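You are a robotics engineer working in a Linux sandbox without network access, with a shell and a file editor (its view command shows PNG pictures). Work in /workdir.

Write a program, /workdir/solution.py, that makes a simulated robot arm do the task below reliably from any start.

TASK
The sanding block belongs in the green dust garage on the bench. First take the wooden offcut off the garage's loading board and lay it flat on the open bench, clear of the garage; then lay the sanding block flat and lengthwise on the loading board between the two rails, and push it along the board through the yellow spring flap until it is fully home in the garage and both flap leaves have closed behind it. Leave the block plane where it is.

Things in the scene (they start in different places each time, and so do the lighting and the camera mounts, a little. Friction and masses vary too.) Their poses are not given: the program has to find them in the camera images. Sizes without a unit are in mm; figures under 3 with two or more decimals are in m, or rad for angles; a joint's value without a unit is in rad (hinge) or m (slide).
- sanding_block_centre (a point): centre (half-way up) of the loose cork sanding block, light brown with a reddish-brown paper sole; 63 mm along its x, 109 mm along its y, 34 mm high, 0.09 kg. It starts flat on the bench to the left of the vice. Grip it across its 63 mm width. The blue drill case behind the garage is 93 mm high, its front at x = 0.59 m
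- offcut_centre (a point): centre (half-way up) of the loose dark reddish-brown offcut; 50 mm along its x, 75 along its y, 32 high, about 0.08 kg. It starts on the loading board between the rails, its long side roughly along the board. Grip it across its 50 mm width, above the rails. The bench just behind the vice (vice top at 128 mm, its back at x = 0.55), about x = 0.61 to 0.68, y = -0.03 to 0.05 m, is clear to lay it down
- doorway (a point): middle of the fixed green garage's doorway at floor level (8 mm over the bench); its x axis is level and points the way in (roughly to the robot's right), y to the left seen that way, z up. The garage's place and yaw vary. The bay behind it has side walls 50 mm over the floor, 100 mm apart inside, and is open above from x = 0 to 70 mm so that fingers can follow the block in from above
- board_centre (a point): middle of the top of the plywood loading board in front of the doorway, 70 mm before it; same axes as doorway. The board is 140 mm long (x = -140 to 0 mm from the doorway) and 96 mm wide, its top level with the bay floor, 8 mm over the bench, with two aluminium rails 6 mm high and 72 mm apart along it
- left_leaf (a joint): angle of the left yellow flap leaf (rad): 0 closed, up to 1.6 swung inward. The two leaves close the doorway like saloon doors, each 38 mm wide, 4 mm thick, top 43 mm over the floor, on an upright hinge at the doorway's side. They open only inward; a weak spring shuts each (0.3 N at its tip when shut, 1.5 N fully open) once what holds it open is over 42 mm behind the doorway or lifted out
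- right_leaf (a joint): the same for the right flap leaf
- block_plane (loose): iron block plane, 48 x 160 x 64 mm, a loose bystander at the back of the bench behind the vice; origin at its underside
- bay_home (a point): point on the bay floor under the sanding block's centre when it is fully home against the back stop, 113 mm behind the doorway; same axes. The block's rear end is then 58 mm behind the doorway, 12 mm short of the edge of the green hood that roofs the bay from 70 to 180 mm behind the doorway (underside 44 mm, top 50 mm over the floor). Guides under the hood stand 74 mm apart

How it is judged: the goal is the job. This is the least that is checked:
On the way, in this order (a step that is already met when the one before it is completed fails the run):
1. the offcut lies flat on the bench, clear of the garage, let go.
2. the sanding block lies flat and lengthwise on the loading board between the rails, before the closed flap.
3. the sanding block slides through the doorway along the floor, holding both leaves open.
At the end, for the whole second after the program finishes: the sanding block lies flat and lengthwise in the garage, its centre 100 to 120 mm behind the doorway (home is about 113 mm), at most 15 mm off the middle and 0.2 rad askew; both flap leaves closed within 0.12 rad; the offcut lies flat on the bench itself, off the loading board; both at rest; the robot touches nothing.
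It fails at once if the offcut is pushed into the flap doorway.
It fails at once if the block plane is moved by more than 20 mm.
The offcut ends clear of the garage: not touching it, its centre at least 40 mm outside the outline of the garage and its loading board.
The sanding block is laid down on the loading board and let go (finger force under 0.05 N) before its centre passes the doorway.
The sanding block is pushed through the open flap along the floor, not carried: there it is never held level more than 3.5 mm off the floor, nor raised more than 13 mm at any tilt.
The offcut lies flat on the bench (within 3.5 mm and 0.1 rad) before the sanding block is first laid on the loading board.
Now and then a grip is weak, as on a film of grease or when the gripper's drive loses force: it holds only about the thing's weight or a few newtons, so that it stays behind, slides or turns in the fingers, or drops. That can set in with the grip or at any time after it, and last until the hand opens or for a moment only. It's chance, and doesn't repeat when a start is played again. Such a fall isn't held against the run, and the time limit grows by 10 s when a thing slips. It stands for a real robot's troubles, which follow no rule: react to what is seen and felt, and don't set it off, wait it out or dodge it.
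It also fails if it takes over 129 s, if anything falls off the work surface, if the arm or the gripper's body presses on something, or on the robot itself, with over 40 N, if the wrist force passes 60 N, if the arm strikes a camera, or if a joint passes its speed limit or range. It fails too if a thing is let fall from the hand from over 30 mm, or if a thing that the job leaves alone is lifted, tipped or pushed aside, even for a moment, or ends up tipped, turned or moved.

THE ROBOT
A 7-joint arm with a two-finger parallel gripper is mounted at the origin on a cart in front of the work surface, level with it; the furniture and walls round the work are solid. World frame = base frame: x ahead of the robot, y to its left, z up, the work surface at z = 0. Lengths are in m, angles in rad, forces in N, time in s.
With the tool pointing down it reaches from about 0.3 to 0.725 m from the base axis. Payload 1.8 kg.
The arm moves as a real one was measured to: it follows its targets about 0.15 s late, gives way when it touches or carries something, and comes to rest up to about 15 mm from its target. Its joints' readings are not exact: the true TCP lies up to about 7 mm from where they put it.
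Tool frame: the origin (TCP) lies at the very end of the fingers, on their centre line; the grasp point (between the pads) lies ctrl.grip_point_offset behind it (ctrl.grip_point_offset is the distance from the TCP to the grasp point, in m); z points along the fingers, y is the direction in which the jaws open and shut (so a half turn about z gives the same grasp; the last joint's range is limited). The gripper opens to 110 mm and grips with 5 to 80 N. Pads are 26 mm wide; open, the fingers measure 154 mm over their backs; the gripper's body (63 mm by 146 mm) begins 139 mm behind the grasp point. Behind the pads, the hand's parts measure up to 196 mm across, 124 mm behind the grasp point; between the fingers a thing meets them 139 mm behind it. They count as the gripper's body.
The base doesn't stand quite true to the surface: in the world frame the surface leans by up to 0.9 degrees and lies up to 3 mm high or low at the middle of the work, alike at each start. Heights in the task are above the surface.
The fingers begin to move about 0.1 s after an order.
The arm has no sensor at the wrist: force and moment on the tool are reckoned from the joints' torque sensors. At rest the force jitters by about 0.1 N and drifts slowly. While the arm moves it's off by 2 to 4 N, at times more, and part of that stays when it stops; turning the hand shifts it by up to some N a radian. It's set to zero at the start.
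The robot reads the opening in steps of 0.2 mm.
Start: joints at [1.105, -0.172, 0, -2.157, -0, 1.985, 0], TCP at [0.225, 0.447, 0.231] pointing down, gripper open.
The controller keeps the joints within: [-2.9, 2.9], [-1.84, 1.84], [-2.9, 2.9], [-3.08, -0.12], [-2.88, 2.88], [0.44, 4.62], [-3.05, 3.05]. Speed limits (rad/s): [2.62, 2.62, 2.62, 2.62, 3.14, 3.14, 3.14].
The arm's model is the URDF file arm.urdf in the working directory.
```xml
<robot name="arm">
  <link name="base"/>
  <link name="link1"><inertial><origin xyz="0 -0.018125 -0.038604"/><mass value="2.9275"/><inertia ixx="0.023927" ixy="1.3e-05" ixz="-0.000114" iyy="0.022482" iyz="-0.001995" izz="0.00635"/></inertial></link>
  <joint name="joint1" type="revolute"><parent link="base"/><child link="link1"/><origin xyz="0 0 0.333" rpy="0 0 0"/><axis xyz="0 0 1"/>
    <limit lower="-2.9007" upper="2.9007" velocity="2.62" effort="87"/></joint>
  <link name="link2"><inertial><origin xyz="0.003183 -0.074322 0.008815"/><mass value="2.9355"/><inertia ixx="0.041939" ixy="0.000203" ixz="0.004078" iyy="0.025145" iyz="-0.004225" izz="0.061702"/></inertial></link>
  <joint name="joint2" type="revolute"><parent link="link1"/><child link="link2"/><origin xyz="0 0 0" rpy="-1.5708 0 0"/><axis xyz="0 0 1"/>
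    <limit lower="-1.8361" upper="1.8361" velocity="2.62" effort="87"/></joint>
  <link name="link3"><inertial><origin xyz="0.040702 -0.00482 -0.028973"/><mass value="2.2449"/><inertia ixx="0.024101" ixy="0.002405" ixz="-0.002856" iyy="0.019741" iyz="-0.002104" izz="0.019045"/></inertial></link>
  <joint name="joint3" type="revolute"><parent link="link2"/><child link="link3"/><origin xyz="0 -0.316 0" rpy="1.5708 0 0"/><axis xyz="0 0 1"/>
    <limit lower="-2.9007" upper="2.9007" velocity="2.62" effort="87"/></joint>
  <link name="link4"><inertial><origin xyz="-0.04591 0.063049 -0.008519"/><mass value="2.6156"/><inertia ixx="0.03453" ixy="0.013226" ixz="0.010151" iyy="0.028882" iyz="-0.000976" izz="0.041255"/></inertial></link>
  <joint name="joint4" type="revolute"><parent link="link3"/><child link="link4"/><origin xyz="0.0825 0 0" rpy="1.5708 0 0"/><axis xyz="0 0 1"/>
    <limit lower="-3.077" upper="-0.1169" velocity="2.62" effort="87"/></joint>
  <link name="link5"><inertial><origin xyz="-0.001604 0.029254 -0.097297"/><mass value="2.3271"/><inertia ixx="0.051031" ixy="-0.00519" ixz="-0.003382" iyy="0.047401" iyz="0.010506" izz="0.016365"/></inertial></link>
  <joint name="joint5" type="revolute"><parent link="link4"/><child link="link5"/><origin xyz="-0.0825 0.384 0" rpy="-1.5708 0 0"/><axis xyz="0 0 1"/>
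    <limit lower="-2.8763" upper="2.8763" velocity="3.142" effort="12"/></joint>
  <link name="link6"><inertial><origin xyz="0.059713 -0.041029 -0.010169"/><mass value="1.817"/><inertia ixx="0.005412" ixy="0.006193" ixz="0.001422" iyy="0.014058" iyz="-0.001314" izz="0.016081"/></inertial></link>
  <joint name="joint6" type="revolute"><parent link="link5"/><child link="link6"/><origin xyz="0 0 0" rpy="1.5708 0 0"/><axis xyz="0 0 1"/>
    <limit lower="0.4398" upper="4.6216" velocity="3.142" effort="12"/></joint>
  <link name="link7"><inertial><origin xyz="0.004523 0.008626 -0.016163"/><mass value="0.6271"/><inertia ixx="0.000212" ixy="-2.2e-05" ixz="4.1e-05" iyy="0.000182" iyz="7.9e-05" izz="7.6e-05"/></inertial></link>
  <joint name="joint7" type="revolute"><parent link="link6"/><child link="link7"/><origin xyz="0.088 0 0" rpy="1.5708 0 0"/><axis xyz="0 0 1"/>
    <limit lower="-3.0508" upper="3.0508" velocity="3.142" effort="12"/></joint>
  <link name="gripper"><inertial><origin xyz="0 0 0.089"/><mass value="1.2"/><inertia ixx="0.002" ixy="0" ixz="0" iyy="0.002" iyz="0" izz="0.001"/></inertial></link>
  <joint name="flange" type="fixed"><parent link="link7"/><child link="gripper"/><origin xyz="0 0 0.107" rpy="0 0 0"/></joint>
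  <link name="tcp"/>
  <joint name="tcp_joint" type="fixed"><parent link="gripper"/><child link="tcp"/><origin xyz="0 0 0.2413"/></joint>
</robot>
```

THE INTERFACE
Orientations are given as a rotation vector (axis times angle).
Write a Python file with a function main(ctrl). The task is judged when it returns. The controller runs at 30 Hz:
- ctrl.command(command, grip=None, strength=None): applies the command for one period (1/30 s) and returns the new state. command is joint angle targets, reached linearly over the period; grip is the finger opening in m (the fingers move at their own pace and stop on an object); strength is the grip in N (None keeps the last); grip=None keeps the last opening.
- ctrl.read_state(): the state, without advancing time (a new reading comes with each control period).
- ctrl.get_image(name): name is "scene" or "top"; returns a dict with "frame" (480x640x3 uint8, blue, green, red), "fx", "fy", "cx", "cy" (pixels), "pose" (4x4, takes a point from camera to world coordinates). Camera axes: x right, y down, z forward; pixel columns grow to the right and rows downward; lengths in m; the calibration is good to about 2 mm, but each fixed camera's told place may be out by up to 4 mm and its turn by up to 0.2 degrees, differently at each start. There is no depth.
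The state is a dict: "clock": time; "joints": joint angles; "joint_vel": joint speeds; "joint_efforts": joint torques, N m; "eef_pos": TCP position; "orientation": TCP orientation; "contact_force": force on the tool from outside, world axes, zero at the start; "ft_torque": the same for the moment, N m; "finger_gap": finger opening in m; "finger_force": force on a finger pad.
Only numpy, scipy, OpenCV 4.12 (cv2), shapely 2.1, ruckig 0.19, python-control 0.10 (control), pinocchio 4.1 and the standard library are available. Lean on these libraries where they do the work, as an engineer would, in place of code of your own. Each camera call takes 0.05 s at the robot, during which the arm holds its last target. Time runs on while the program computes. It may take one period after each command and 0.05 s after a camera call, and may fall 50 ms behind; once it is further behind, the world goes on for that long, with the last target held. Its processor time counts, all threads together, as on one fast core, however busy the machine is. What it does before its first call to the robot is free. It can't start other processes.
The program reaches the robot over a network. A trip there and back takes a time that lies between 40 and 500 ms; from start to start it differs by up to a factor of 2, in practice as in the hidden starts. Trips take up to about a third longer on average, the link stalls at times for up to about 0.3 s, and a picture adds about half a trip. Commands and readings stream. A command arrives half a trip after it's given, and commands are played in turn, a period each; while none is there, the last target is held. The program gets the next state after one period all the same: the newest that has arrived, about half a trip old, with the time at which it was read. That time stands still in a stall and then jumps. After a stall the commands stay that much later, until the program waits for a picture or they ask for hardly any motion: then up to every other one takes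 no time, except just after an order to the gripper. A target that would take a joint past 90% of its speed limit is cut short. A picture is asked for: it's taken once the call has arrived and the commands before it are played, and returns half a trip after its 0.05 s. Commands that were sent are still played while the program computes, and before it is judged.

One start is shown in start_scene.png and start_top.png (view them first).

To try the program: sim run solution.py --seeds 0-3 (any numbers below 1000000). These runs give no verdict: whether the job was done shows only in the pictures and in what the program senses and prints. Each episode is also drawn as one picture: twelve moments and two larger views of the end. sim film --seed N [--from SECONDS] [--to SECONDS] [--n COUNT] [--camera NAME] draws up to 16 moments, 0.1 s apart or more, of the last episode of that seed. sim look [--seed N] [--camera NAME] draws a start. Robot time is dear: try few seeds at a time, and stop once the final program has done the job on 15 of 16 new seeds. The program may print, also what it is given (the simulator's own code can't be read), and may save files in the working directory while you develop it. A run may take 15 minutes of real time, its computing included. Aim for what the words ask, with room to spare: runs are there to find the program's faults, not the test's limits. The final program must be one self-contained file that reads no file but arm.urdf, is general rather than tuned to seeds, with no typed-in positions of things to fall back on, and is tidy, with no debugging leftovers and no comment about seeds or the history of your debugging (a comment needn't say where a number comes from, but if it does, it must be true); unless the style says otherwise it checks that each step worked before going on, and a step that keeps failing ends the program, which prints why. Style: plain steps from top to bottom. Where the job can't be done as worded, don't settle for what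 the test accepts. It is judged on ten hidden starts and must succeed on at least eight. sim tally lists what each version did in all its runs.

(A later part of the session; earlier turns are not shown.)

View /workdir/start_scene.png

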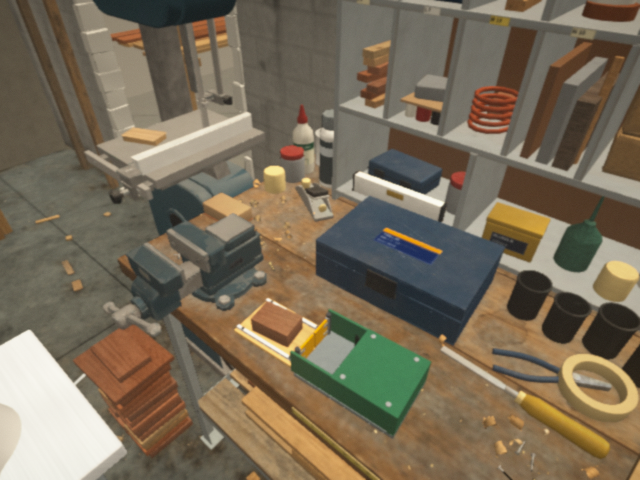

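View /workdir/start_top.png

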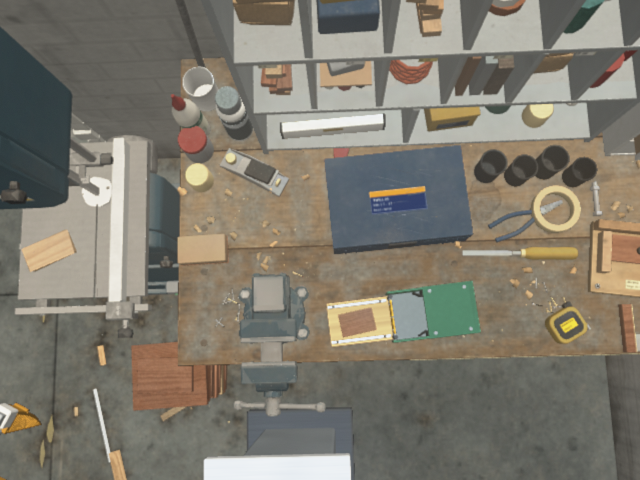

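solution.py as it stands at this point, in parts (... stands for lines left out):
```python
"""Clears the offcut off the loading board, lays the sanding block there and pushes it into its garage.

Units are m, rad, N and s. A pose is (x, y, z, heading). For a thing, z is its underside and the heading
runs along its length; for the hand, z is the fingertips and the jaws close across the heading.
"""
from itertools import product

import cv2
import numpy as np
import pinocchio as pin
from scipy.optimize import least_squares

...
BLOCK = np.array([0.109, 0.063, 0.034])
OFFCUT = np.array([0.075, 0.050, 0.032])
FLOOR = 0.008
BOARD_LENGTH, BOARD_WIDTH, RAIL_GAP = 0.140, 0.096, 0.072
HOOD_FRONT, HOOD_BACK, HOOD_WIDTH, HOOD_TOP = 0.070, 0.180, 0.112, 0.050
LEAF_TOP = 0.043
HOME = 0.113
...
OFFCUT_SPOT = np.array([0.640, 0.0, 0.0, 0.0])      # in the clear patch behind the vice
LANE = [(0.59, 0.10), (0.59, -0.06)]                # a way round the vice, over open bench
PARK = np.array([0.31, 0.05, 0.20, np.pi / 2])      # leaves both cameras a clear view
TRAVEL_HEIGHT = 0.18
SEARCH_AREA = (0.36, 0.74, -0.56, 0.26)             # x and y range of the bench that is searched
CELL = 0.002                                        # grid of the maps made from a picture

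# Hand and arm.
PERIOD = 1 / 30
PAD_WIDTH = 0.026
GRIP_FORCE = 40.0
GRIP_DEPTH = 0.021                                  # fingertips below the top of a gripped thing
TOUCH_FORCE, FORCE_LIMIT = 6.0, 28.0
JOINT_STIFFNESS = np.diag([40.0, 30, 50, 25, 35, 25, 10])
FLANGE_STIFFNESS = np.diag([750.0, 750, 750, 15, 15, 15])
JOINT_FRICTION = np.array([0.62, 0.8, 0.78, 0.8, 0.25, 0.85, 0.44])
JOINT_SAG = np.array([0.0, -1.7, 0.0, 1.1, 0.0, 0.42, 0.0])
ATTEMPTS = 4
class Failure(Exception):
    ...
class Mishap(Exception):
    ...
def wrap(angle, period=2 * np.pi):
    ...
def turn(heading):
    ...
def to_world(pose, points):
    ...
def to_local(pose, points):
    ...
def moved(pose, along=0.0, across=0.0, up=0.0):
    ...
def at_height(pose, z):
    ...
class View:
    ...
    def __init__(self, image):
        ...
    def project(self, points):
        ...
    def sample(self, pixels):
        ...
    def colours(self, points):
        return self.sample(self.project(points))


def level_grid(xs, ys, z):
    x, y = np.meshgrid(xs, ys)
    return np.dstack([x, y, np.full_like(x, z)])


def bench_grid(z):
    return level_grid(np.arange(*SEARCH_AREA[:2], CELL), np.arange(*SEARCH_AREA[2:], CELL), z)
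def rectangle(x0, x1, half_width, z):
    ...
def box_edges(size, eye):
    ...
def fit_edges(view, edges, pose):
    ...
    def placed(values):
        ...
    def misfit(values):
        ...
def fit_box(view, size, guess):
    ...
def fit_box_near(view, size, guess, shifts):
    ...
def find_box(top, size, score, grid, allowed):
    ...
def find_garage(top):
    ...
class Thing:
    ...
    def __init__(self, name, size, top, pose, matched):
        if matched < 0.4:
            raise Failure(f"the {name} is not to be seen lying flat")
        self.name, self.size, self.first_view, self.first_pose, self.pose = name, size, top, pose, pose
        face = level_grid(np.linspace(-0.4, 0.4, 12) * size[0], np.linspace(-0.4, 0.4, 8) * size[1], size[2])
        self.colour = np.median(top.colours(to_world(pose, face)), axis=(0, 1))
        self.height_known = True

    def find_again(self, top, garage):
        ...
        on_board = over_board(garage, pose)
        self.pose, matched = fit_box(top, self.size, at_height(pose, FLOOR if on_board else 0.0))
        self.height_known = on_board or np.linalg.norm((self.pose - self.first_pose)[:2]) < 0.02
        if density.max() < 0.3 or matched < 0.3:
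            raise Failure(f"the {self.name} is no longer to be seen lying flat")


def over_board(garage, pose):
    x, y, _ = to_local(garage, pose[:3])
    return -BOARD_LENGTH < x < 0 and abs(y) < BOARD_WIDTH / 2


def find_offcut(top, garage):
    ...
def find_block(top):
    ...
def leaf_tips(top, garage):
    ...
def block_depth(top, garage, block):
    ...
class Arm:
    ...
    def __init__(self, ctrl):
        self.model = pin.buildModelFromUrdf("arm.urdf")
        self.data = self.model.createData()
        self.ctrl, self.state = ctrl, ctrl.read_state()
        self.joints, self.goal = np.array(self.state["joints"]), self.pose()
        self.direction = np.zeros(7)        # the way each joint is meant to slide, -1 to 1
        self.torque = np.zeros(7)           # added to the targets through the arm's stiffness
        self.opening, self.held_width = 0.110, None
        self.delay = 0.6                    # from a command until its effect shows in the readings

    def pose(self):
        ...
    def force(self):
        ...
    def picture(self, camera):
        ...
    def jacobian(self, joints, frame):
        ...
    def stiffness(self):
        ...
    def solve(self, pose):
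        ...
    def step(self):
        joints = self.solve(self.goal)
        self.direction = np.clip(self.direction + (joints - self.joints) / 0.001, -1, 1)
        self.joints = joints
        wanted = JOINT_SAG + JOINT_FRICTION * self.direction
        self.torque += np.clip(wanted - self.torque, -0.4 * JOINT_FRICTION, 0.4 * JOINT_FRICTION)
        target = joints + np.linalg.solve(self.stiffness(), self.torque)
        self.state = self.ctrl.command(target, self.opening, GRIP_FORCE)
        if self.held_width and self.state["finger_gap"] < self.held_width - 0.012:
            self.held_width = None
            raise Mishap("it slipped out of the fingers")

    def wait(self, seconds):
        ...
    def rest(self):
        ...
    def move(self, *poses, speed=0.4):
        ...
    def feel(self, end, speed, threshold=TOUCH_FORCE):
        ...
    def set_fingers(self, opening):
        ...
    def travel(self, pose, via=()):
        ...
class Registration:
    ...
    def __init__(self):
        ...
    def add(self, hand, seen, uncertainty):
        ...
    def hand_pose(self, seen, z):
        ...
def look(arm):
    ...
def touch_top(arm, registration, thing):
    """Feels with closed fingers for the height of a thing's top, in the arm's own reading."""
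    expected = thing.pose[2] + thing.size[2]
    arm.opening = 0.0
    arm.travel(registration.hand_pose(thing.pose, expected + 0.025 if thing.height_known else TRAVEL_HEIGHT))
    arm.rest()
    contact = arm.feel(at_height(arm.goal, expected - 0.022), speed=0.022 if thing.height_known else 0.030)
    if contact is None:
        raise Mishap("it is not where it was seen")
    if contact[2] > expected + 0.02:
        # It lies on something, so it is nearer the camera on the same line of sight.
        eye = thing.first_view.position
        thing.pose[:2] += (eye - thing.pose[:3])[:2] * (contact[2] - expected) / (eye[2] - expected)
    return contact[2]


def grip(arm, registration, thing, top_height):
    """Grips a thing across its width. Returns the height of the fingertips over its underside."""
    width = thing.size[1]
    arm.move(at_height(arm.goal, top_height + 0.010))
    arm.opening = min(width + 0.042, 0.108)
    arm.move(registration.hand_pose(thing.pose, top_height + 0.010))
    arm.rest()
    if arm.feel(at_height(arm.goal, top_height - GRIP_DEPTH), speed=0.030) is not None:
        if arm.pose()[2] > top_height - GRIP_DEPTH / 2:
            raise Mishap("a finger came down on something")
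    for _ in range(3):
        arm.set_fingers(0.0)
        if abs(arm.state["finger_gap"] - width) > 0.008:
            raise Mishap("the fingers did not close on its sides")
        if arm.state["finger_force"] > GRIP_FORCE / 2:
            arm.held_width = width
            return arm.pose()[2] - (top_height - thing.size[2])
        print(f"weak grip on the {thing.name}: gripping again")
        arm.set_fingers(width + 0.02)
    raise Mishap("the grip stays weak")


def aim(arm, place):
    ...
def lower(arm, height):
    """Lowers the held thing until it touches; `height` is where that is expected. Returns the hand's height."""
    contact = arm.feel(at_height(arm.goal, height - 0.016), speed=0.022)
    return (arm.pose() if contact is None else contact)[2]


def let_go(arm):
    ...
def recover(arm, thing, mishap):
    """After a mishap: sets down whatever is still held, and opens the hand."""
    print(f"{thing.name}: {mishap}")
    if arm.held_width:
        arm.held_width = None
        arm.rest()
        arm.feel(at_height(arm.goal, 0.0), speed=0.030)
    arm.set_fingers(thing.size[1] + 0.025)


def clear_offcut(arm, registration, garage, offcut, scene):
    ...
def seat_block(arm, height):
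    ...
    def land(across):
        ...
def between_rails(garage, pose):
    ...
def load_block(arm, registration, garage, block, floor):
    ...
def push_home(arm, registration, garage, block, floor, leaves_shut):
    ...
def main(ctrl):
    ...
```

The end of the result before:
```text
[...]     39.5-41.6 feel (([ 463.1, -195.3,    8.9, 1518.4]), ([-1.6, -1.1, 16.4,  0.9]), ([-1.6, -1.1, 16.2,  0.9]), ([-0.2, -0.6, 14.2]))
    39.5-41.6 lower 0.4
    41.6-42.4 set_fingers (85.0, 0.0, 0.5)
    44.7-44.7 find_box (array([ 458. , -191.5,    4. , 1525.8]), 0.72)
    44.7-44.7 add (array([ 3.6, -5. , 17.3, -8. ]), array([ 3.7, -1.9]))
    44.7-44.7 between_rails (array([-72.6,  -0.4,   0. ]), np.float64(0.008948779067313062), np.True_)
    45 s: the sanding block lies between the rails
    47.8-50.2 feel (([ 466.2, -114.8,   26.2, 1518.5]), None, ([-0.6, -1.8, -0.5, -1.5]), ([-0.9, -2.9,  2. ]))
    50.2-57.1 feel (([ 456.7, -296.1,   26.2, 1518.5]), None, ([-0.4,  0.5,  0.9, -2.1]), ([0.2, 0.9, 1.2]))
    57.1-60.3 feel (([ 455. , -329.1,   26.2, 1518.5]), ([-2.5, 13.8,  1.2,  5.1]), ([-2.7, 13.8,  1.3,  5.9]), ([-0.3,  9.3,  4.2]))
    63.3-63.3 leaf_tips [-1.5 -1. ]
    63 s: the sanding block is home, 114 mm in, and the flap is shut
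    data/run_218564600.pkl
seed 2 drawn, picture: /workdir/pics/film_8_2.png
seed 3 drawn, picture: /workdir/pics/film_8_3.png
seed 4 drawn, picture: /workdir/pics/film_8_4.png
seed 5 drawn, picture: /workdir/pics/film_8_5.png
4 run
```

```bash
cd /workdir; cat > t6.py <<'E'
from solution import *
import pickle,glob
np.set_printoptions(precision=4,suppress=True)
def mk(d):
    v=View.__new__(View);v.__dict__.update(d);return v
def patch(v,pose,size,fit=None,z=None):
    xs=np.arange(-.085,.085,.0004);ys=np.arange(.06,-.06,-.0004)
    im=v.colours(to_world(pose,level_grid(xs,ys,size[2]))).clip(0,255).astype('u1')
    for sx in(-1,1):
      for sy in (-1,1): cv2.circle(im,(int((sx*size[0]/2+.085)/.0004),int((.06+sy*size[1]/2)/.0004)),2,(255,0,255),-1)
    return im
if __name__=='__main__':
  rows=[]
  for f in sorted(glob.glob('data/run*'))[:5]:
    L,P=pickle.load(open(f,'rb'));tops=[mk(p[2]) for p in P if p[0]=='top']
    g=find_garage(tops[0]);b=find_block(tops[0]);o=find_offcut(tops[0],g);r=[patch(tops[0],b.pose,BLOCK)]
    o.find_again(tops[1],g);r.append(patch(tops[1],o.pose,OFFCUT));b.find_again(tops[2],g);r.append(patch(tops[2],b.pose,BLOCK));r.append(patch(tops[3],moved(g,.02),BLOCK))
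    rows.append(np.hstack(r))
  cv2.imwrite('o.png',np.vstack(rows))
E
python3 t6.py
```

View /workdir/o.png

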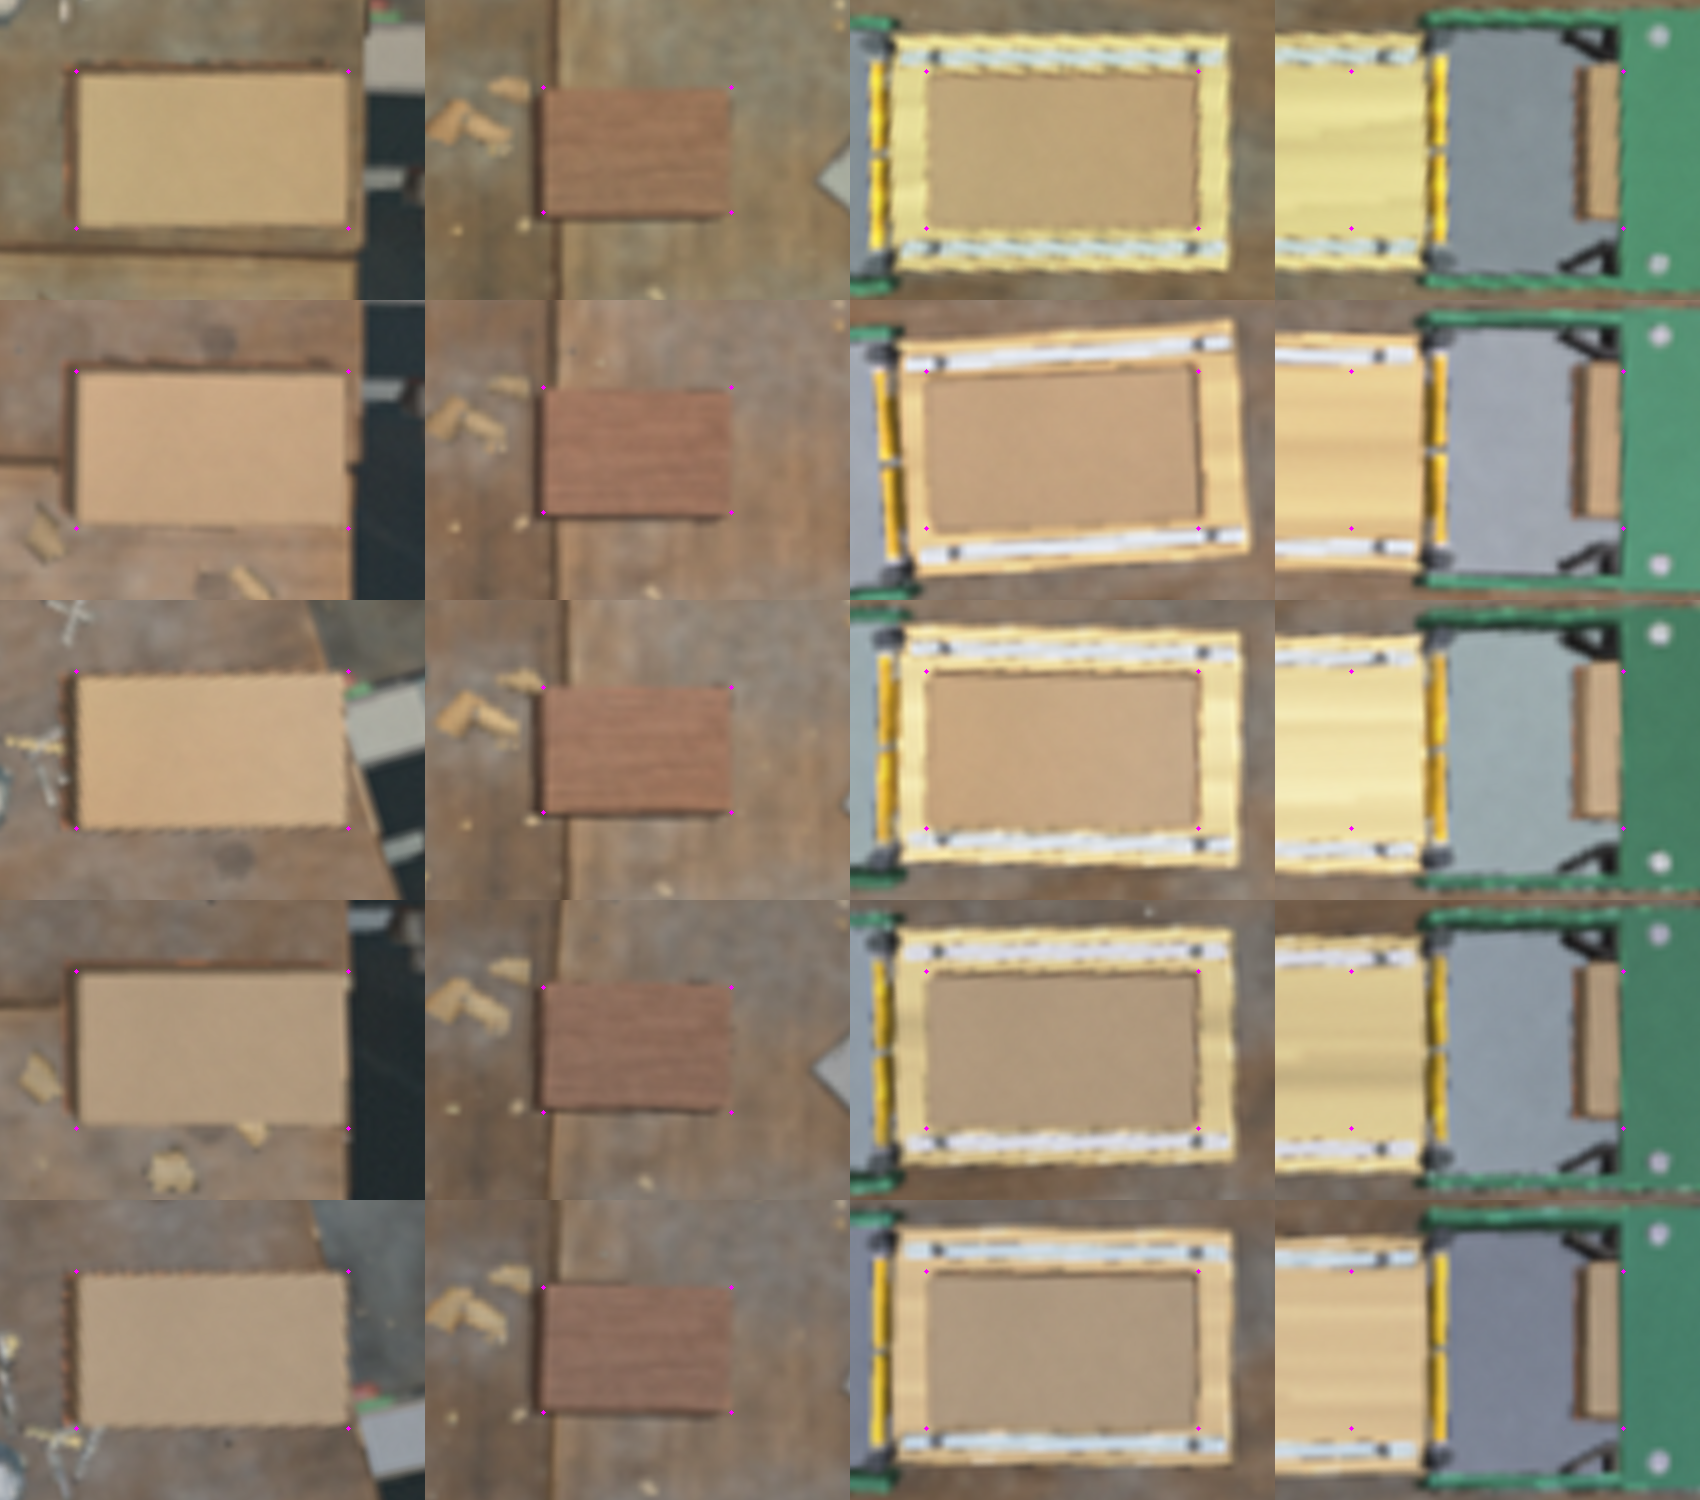

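```bash
cd /workdir; python3 - <<'E'
s=open('solution.py').read()
def rep(a,b):
    global s
    assert s.count(a)==1,a
    s=s.replace(a,b)
def between(a,b,new):
    global s
    i=s.index(a);j=s.index(b,i);s=s[:i]+new+s[j:]
rep("from itertools","from copy import copy\nfrom itertools")
rep('''        return self.sample(self.project(points))
''','''        return self.sample(self.project(points))

    def unlike(self, colour):
        """The same view showing only how far each pixel is from a colour, capped so that other edges vanish."""
        gain = np.clip(self.frame @ colour / (colour @ colour), 0.92, 1.08)
        distance = np.linalg.norm(self.frame - gain[..., None] * colour, axis=2)
        view = copy(self)
        view.frame = cv2.merge([np.minimum(distance, 30).astype(np.float32)] * 3)
        return view
''')
between("        face = level_grid(","def over_board",'''        self.colour = np.median(top.colours(self.face()), axis=(0, 1))
        self.may_be_raised = False

    def face(self):
        length, width, height = self.size
        return to_world(self.pose, level_grid(np.linspace(-0.45, 0.45, 16) * length,
                                              np.linspace(-0.42, 0.42, 10) * width, height))

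    def find_again(self, top, garage):
        """Looks for the thing's colour where the picture has changed, and where it lay at first."""
        grid, unlike = bench_grid(self.size[2]), top.unlike(self.colour)
        changed = np.linalg.norm(top.colours(grid) - self.first_view.colours(grid), axis=2) > 6
        changed |= np.all(np.abs(to_local(self.first_pose, grid)[..., :2]) < self.size[:2] / 2 + 0.004, axis=2)
        score = changed * np.exp(-0.5 * (unlike.colours(grid)[..., 0] / 10) ** 2)
        density = cv2.blur(score, (21, 21))
        pose, _ = find_box(unlike, self.size, score, grid, density >= 0.6 * density.max())
        on_board = over_board(garage, pose)
        self.pose, _ = fit_box(unlike, self.size, at_height(pose, FLOOR if on_board else 0.0))
        self.may_be_raised = not on_board and np.linalg.norm((self.pose - self.first_pose)[:2]) > 0.02
        if np.mean(unlike.colours(self.face()) < 24) < 0.8:
            raise Failure(f"the {self.name} is no longer to be seen lying flat")


''')
rep("expected + 0.025 if thing.height_known else TRAVEL_HEIGHT","TRAVEL_HEIGHT if thing.may_be_raised else expected + 0.025")
rep("speed=0.022 if thing.height_known else 0.030","speed=0.030 if thing.may_be_raised else 0.022")
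rep("arm.opening = min(width + 0.042, 0.108)","arm.opening = width + (0.024 if thing.may_be_raised else 0.042)")
rep("self.opening, self.held_width = 0.110, None","self.opening, self.strength, self.held_width = 0.110, GRIP_FORCE, None")
rep("self.opening, GRIP_FORCE)","self.opening, self.strength)")
rep("GRIP_FORCE = 40.0","GRIP_FORCE, LOOSE_GRIP_FORCE = 40.0, 5.0")
rep('''    contact = arm.feel(at_height(arm.goal, height - 0.016), speed=0.022)
''','''    end = at_height(arm.goal, height - 0.016)
    contact = arm.feel(end, speed=0.022)
    if contact is not None and contact[2] > height + 0.008:
        # It has slid or turned in the fingers: a loose grip lets it swivel flat as it goes down.
        arm.move(at_height(arm.goal, contact[2] + 0.001))
        arm.strength = LOOSE_GRIP_FORCE
        arm.rest()
        contact = arm.feel(end, speed=0.022)
        arm.strength = GRIP_FORCE
''')
rep('''    print(f"{thing.name}: {mishap}")
''','''    print(f"{arm.state['clock']:.0f} s: {thing.name}: {mishap}")
    arm.strength = GRIP_FORCE
''')
open('solution.py','w').write(s)
E
cat >> t6.py <<'E'
  for f in sorted(glob.glob('data/run*'))[:5]:
    L,P=pickle.load(open(f,'rb'));tops=[mk(p[2]) for p in P if p[0]=='top']
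    g=find_garage(tops[0]);b=find_block(tops[0]);o=find_offcut(tops[0],g)
    for t,k in ((o,0),(o,1),(b,1),(b,2)):
        t.find_again(tops[k],g);u=tops[k].unlike(t.colour).colours(t.face());print(t.name,k,t.pose,t.pose-t.first_pose if k<2 else (to_local(g,t.pose[:3]),wrap(t.pose[3]-g[3],np.pi)),np.mean(u<24),u.mean().round(1))
E
python3 t6.py
cat > drop_tail.py <<'E'

_main2=main
def main(ctrl):
    # test harness: open the jaws briefly some time after the n-th grip
    import os
    k=0
    while True:
        try: os.close(os.open('data/lock%d'%k,os.O_CREAT|os.O_EXCL));break
        except FileExistsError: k+=1
    plan=PLANS[k%len(PLANS)]; print('PLAN',plan)
    class C:
        n=0;t=0;was=False;until=-1;i=0
        def __getattr__(s,a): return getattr(ctrl,a)
        def command(s,q,g,f):
            h=bool(_A[0].held_width); s.i+=1
            if h and not s.was: s.n+=1;s.t=0
            s.was=h;s.t+=1
            if h and s.t==int(30*plan.get(s.n,-1)): s.until=s.i+8;s.w=_A[0].held_width;print('DROP at',_A[0].goal*1e3)
            return ctrl.command(q,s.w+.008 if s.i<s.until else g,f)
    _main2(C())
E
(cat solution.py dbg_tail.py; echo "PLANS=[{1:1.5,3:1.8},{1:0.3,3:2.6}]"; cat drop_tail.py) > dbg.py; sim run dbg.py --seeds 6-7
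```

```text
offcut 0 [ 0.4348 -0.1728  0.008   1.643 ] [-0.      0.0002  0.     -0.0062] 1.0 1.3
offcut 1 [ 0.6373  0.01    0.     -0.0082] [ 0.2025  0.1831 -0.008  -1.6574] 1.0 1.4
sanding block 1 [0.5627 0.1548 0.     1.5559] [-0.0005  0.      0.     -0.0375] 1.0 1.5
sanding block 2 [ 0.4328 -0.1769  0.008   1.68  ] (array([-0.073 , -0.0028,  0.    ]), np.float64(-0.0013627371482760609)) 1.0 1.5
offcut 0 [ 0.4311 -0.2257  0.008   1.4714] [-0.0001  0.0002  0.     -0.0052] 1.0 0.9
offcut 1 [ 0.6408  0.0011  0.     -0.0105] [ 0.2096  0.227  -0.008  -1.4871] 1.0 0.9
sanding block 1 [0.5996 0.1504 0.     1.5577] [-0.0007  0.0016  0.     -0.035 ] 1.0 0.3
sanding block 2 [ 0.4328 -0.2435  0.008   1.5559] (array([-0.0681,  0.0009,  0.    ]), np.float64(-0.03946620834433112)) 1.0 0.7
offcut 0 [ 0.4489 -0.236   0.008   1.3213] [-0.0001  0.0003  0.      0.0022] 1.0 1.4
offcut 1 [ 0.6396  0.0055  0.     -0.0018] [ 0.1906  0.2418 -0.008  -1.3208] 1.0 1.6
sanding block 1 [0.516  0.1583 0.     1.2602] [-0.0004 -0.0007  0.     -0.0158] 1.0 2.1
sanding block 2 [ 0.4504 -0.2326  0.008   1.4846] (array([-0.07 ,  0.002,  0.   ]), np.float64(0.010088003238463372)) 1.0 2.9
offcut 0 [ 0.4608 -0.2174  0.008   1.3562] [-0.0003  0.0002  0.      0.0017] 1.0 0.8
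offcut 1 [0.6382 0.0054 0.     0.0158] [ 0.1771  0.223  -0.008  -1.3388] 1.0 0.8
sanding block 1 [0.6255 0.1601 0.     1.5664] [0.0013 0.0024 0.     0.0184] 1.0 0.8
sanding block 2 [ 0.4647 -0.213   0.008   1.4614] (array([-0.0704,  0.0021,  0.    ]), np.float64(-0.008881017566911176)) 1.0 0.6
offcut 0 [ 0.4576 -0.1775  0.008   1.3602] [-0.0001  0.0003  0.     -0.0034] 1.0 0.7
offcut 1 [ 0.641   0.0037  0.     -0.0123] [ 0.1832  0.1815 -0.008  -1.376 ] 1.0 0.9
sanding block 1 [0.4719 0.1611 0.     1.3552] [0.001  0.0008 0.     0.0072] 1.0 0.4
sanding block 2 [ 0.4601 -0.1922  0.008   1.5284] (array([-0.0717,  0.0018,  0.    ]), np.float64(0.009926286662493844)) 1.0 0.6
seed 6: ran (68.61 s, 1.0 s of it while the program computed)
  peaks (forces smoothed over 0.04 s; joint_speed as a share of its limit): {'wrist_N': 20.16, 'joint_speed': 0.67}
  printed:
    PLAN {1: 1.5, 3: 1.8}
    0.0-0.0 find_box (array([ 448.7, -248.9,    8. , 1485.7]), 1.0)
    0.0-0.0 find_box (array([ 588.5,  151.5,    0. , 1858.7]), 0.99)
    0.0-0.0 leaf_tips [-1.  -1.5]
    0.0-0.0 fit_box_near (array([ 455.1, -242.6,    8. , 1475.2]), 0.68)
    5.8-7.8 feel (([ 448.7, -248.9,   18. , 1485.7]), ([-1. , -0.9, 26.5, -1.3]), ([-1. , -0.8, 26. , -1.3]), ([-4. ,  1.9, 14.7]))
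    9.4-11.2 feel (([ 448.7, -248.9,   23.5, 1485.7]), None, ([-0.9, -1.1, -0.4, -1.2]), ([-2.5, -0.8,  0.5]))
    11.2-12.2 set_fingers (49.1, 11.6, 0.47)
    weak grip on the offcut: gripping again
    12.2-13.1 set_fingers (70.0, 0.0, 0.47)
    13.1-13.9 set_fingers (47.3, 40.0, 0.47)
    13.9-13.9 fit_box_near (array([ 451.6, -234.8,    8. , 1492.1]), 0.58)
    13.9-13.9 add (array([  2.9,  -9. ,  15.1, -18.1]), array([ 3.6, -0.3]))
    DROP at [ 544.4 -126.9  180.   756.4]
    17 s: offcut: it slipped out of the fingers
    16.9-18.0 set_fingers (74.9, 0.0, 0.47)
    20.1-20.1 find_box (array([615.1, -77.9,   0. , 382.7]), 1.0)
    23.3-29.6 feel (([618.7, -78.3,  10. , 382.9]), ([ 1.2, -0.2, 23. ,  3.4]), ([ 1.2, -0.2, 21.2,  3.1]), ([-3.8, -1.9, 19.4]))
    31.1-32.6 feel (([618.7, -78.3,  12. , 382.9]), ([ 1.9,  2.1, 25.9,  3.7]), ([ 3.1,  5. , 16.4,  4.5]), ([-2.6,  5.6, 14. ]))
    33 s: offcut: a finger came down on something
    32.6-33.4 set_fingers (74.9, 2.0, 0.47)
    35.7-35.7 find_box (array([615.7, -78. ,   0. , 385.6]), 1.0)
    38.8-45.0 feel (([619.3, -78.3,  10. , 388. ]), ([ 1.1, -0.5, 23.2,  3.2]), ([ 1.1, -0.5, 21.2,  2.9]), ([-2.5, -1.1, 20.3]))
    46.6-47.9 feel (([619.3, -78.3,  12.2, 388. ]), ([ 1.9,  1.9, 27.1,  3.6]), ([ 2.8,  4.3, 18.2,  5.9]), ([-1.1,  3.7, 11.1]))
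    48 s: offcut: a finger came down on something
    47.9-48.8 set_fingers (74.9, 1.6, 0.47)
    51.1-51.1 find_box (array([616.2, -78.1,   0. , 383.4]), 1.0)
    54.3-60.3 feel (([619.8, -78.4,  10. , 382. ]), ([ 1.2, -0.5, 23.5,  3.3]), ([ 1.1, -0.5, 21.9,  3. ]), ([-1.4, -0.5, 15.7]))
    61.8-63.2 feel (([619.8, -78.4,  12.5, 382. ]), ([ 2. ,  2. , 26.6,  3.7]), ([ 3. ,  5.1, 16.9,  5.8]), ([-0.4,  4. , 10.3]))
    63 s: offcut: a finger came down on something
    63.2-64.1 set_fingers (74.9, 1.7, 0.47)
    66.3-66.3 find_box (array([616.8, -78.3,   0. , 378.6]), 1.0)
    stopped: the offcut could not be laid on the bench
    data/run_218851466.pkl
seed 7: ran (75.73 s, 0.82 s of it while the program computed)
  peaks (forces smoothed over 0.04 s; joint_speed as a share of its limit): {'wrist_N': 15.05, 'joint_speed': 0.62}
  printed:
    PLAN {1: 0.3, 3: 2.6}
    0.0-0.0 find_box (array([ 455.3, -181.9,    8. , 1618.9]), 1.0)
    0.0-0.0 find_box (array([ 610.6,  154.7,    0. , 1397.1]), 0.77)
    0.0-0.0 leaf_tips [-1.5 -1.5]
    0.0-0.0 fit_box_near (array([ 459.3, -178.2,    8. , 1586.7]), 0.86)
    5.4-7.4 feel (([ 455.3, -181.9,   18. , 1618.9]), ([-0.9, -0.7, 26.2, -1.3]), ([-0.9, -0.7, 25.9, -1.3]), ([-2.3,  1.9, 13.7]))
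    8.9-10.7 feel (([ 455.3, -181.9,   23.2, 1618.9]), None, ([-0.8, -0.9, -0.7, -1.3]), ([-0.3,  0.9,  0.2]))
    10.7-11.7 set_fingers (47.9, 40.0, 0.44)
    11.7-11.7 fit_box_near (array([ 454.3, -179. ,    8. , 1641.1]), 0.7)
    11.7-11.7 add (array([  4.6,  -0.3,  14.6, -55.6]), array([4.5, 0.2]))
    DROP at [ 455.3 -181.9   53.1 1618.9]
    13 s: offcut: it slipped out of the fingers
    13.2-14.1 set_fingers (74.9, 0.0, 0.44)
    15.6-15.6 find_box (array([ 454.4, -181.1,    0. , 1618.2]), 1.0)
    18.9-20.9 feel (([ 458.8, -180.4,   18. , 1618.1]), ([-1. , -1.2, 26.2, -1.8]), ([-1.1, -1.2, 25.8, -1.8]), ([-3.4,  1.3, 12.7]))
    22.4-24.2 feel (([ 458.8, -180.4,   23.2, 1618.1]), None, ([-0.9, -1.3, -0.7, -1.6]), ([-1.9,  0.7, -1.4]))
    24.2-25.0 set_fingers (47.9, 40.0, 0.44)
    28.8-31.4 feel (([644.5,   0.2,  -1.4,   0. ]), ([ 1.2,  1.2, 15.5,  3.8]), ([ 1.3,  1.2, 15.1,  3.1]), ([-1.8, -0.7, 10.1]))
    28.8-31.4 lower -0.5
    31.4-32.3 set_fingers (72.0, 0.0, 0.44)
    34.9-34.9 find_box (array([638.6,   4.7,   0. , -13.7]), 1.0)
    34.9-34.9 add (array([ 7.5, -3.3, 14. , 13.4]), array([ 4.7, -3. ]))
    35 s: the offcut lies on the bench
    38.3-40.6 feel (([ 615.2,  151.7,   12. , 1397.1]), ([ 0.5,  0.6, 24. ,  3.3]), ([ 0.5,  0.6, 22.6,  3.1]), ([-2.9,  0.1, 13.5]))
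    40.6-40.6 between_rails (array([-422.5,  136.3,   -8. ]), np.float64(-0.11227817750844515), np.False_)
    42.1-43.9 feel (([ 615.2,  151.7,   15. , 1397.1]), None, ([ 0.8,  0.7, -1. ,  3.1]), ([ 0. ,  0.6, -1.1]))
    43.9-44.7 set_fingers (60.7, 40.0, 0.44)
    DROP at [ 457.6 -191.8  154.8 1509.4]
    48 s: sanding block: it slipped out of the fingers
    48.1-49.0 set_fingers (87.7, 0.0, 0.44)
    51.0-51.0 find_box (array([ 455.6, -195.6,    0. , 1476.1]), 0.86)
    54.4-56.6 feel (([ 460.3, -198. ,   20. , 1462.7]), ([-0.9, -1.3, 26.1, -0.6]), ([-0.8, -1.3, 24.7, -0.4]), ([-3.9,  1.1, 14.5]))
    56.6-56.6 between_rails (array([-64. ,   3.1,   0. ]), np.float64(-0.04669139667761524), np.True_)
    57 s: the sanding block lies between the rails
    59.1-61.3 feel (([ 462. , -119.5,   26.2, 1509.4]), None, ([-0.2,  1.1,  0. , -4.1]), ([-0.3, -0.8, -0.9]))
    61.3-67.9 feel (([ 451.4, -292.1,   26.2, 1509.4]), None, ([-0.8,  1.9,  0.8, -1.1]), ([-1.3,  1.1,  0.6]))
    67.9-70.8 feel (([ 449.4, -325.1,   26.2, 1509.4]), ([-0.2, 15.7,  0.8,  4.4]), ([-0.3, 15.6,  0.8,  4.2]), ([ 2. , 10.1,  1.1]))
    73.9-73.9 leaf_tips [-1.5 -1.5]
    74 s: the sanding block is home, 115 mm in, and the flap is shut
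    data/run_218873348.pkl
seed 6 drawn, picture: /workdir/pics/film_10_6.png
seed 7 drawn, picture: /workdir/pics/film_10_7.png
2 run
```

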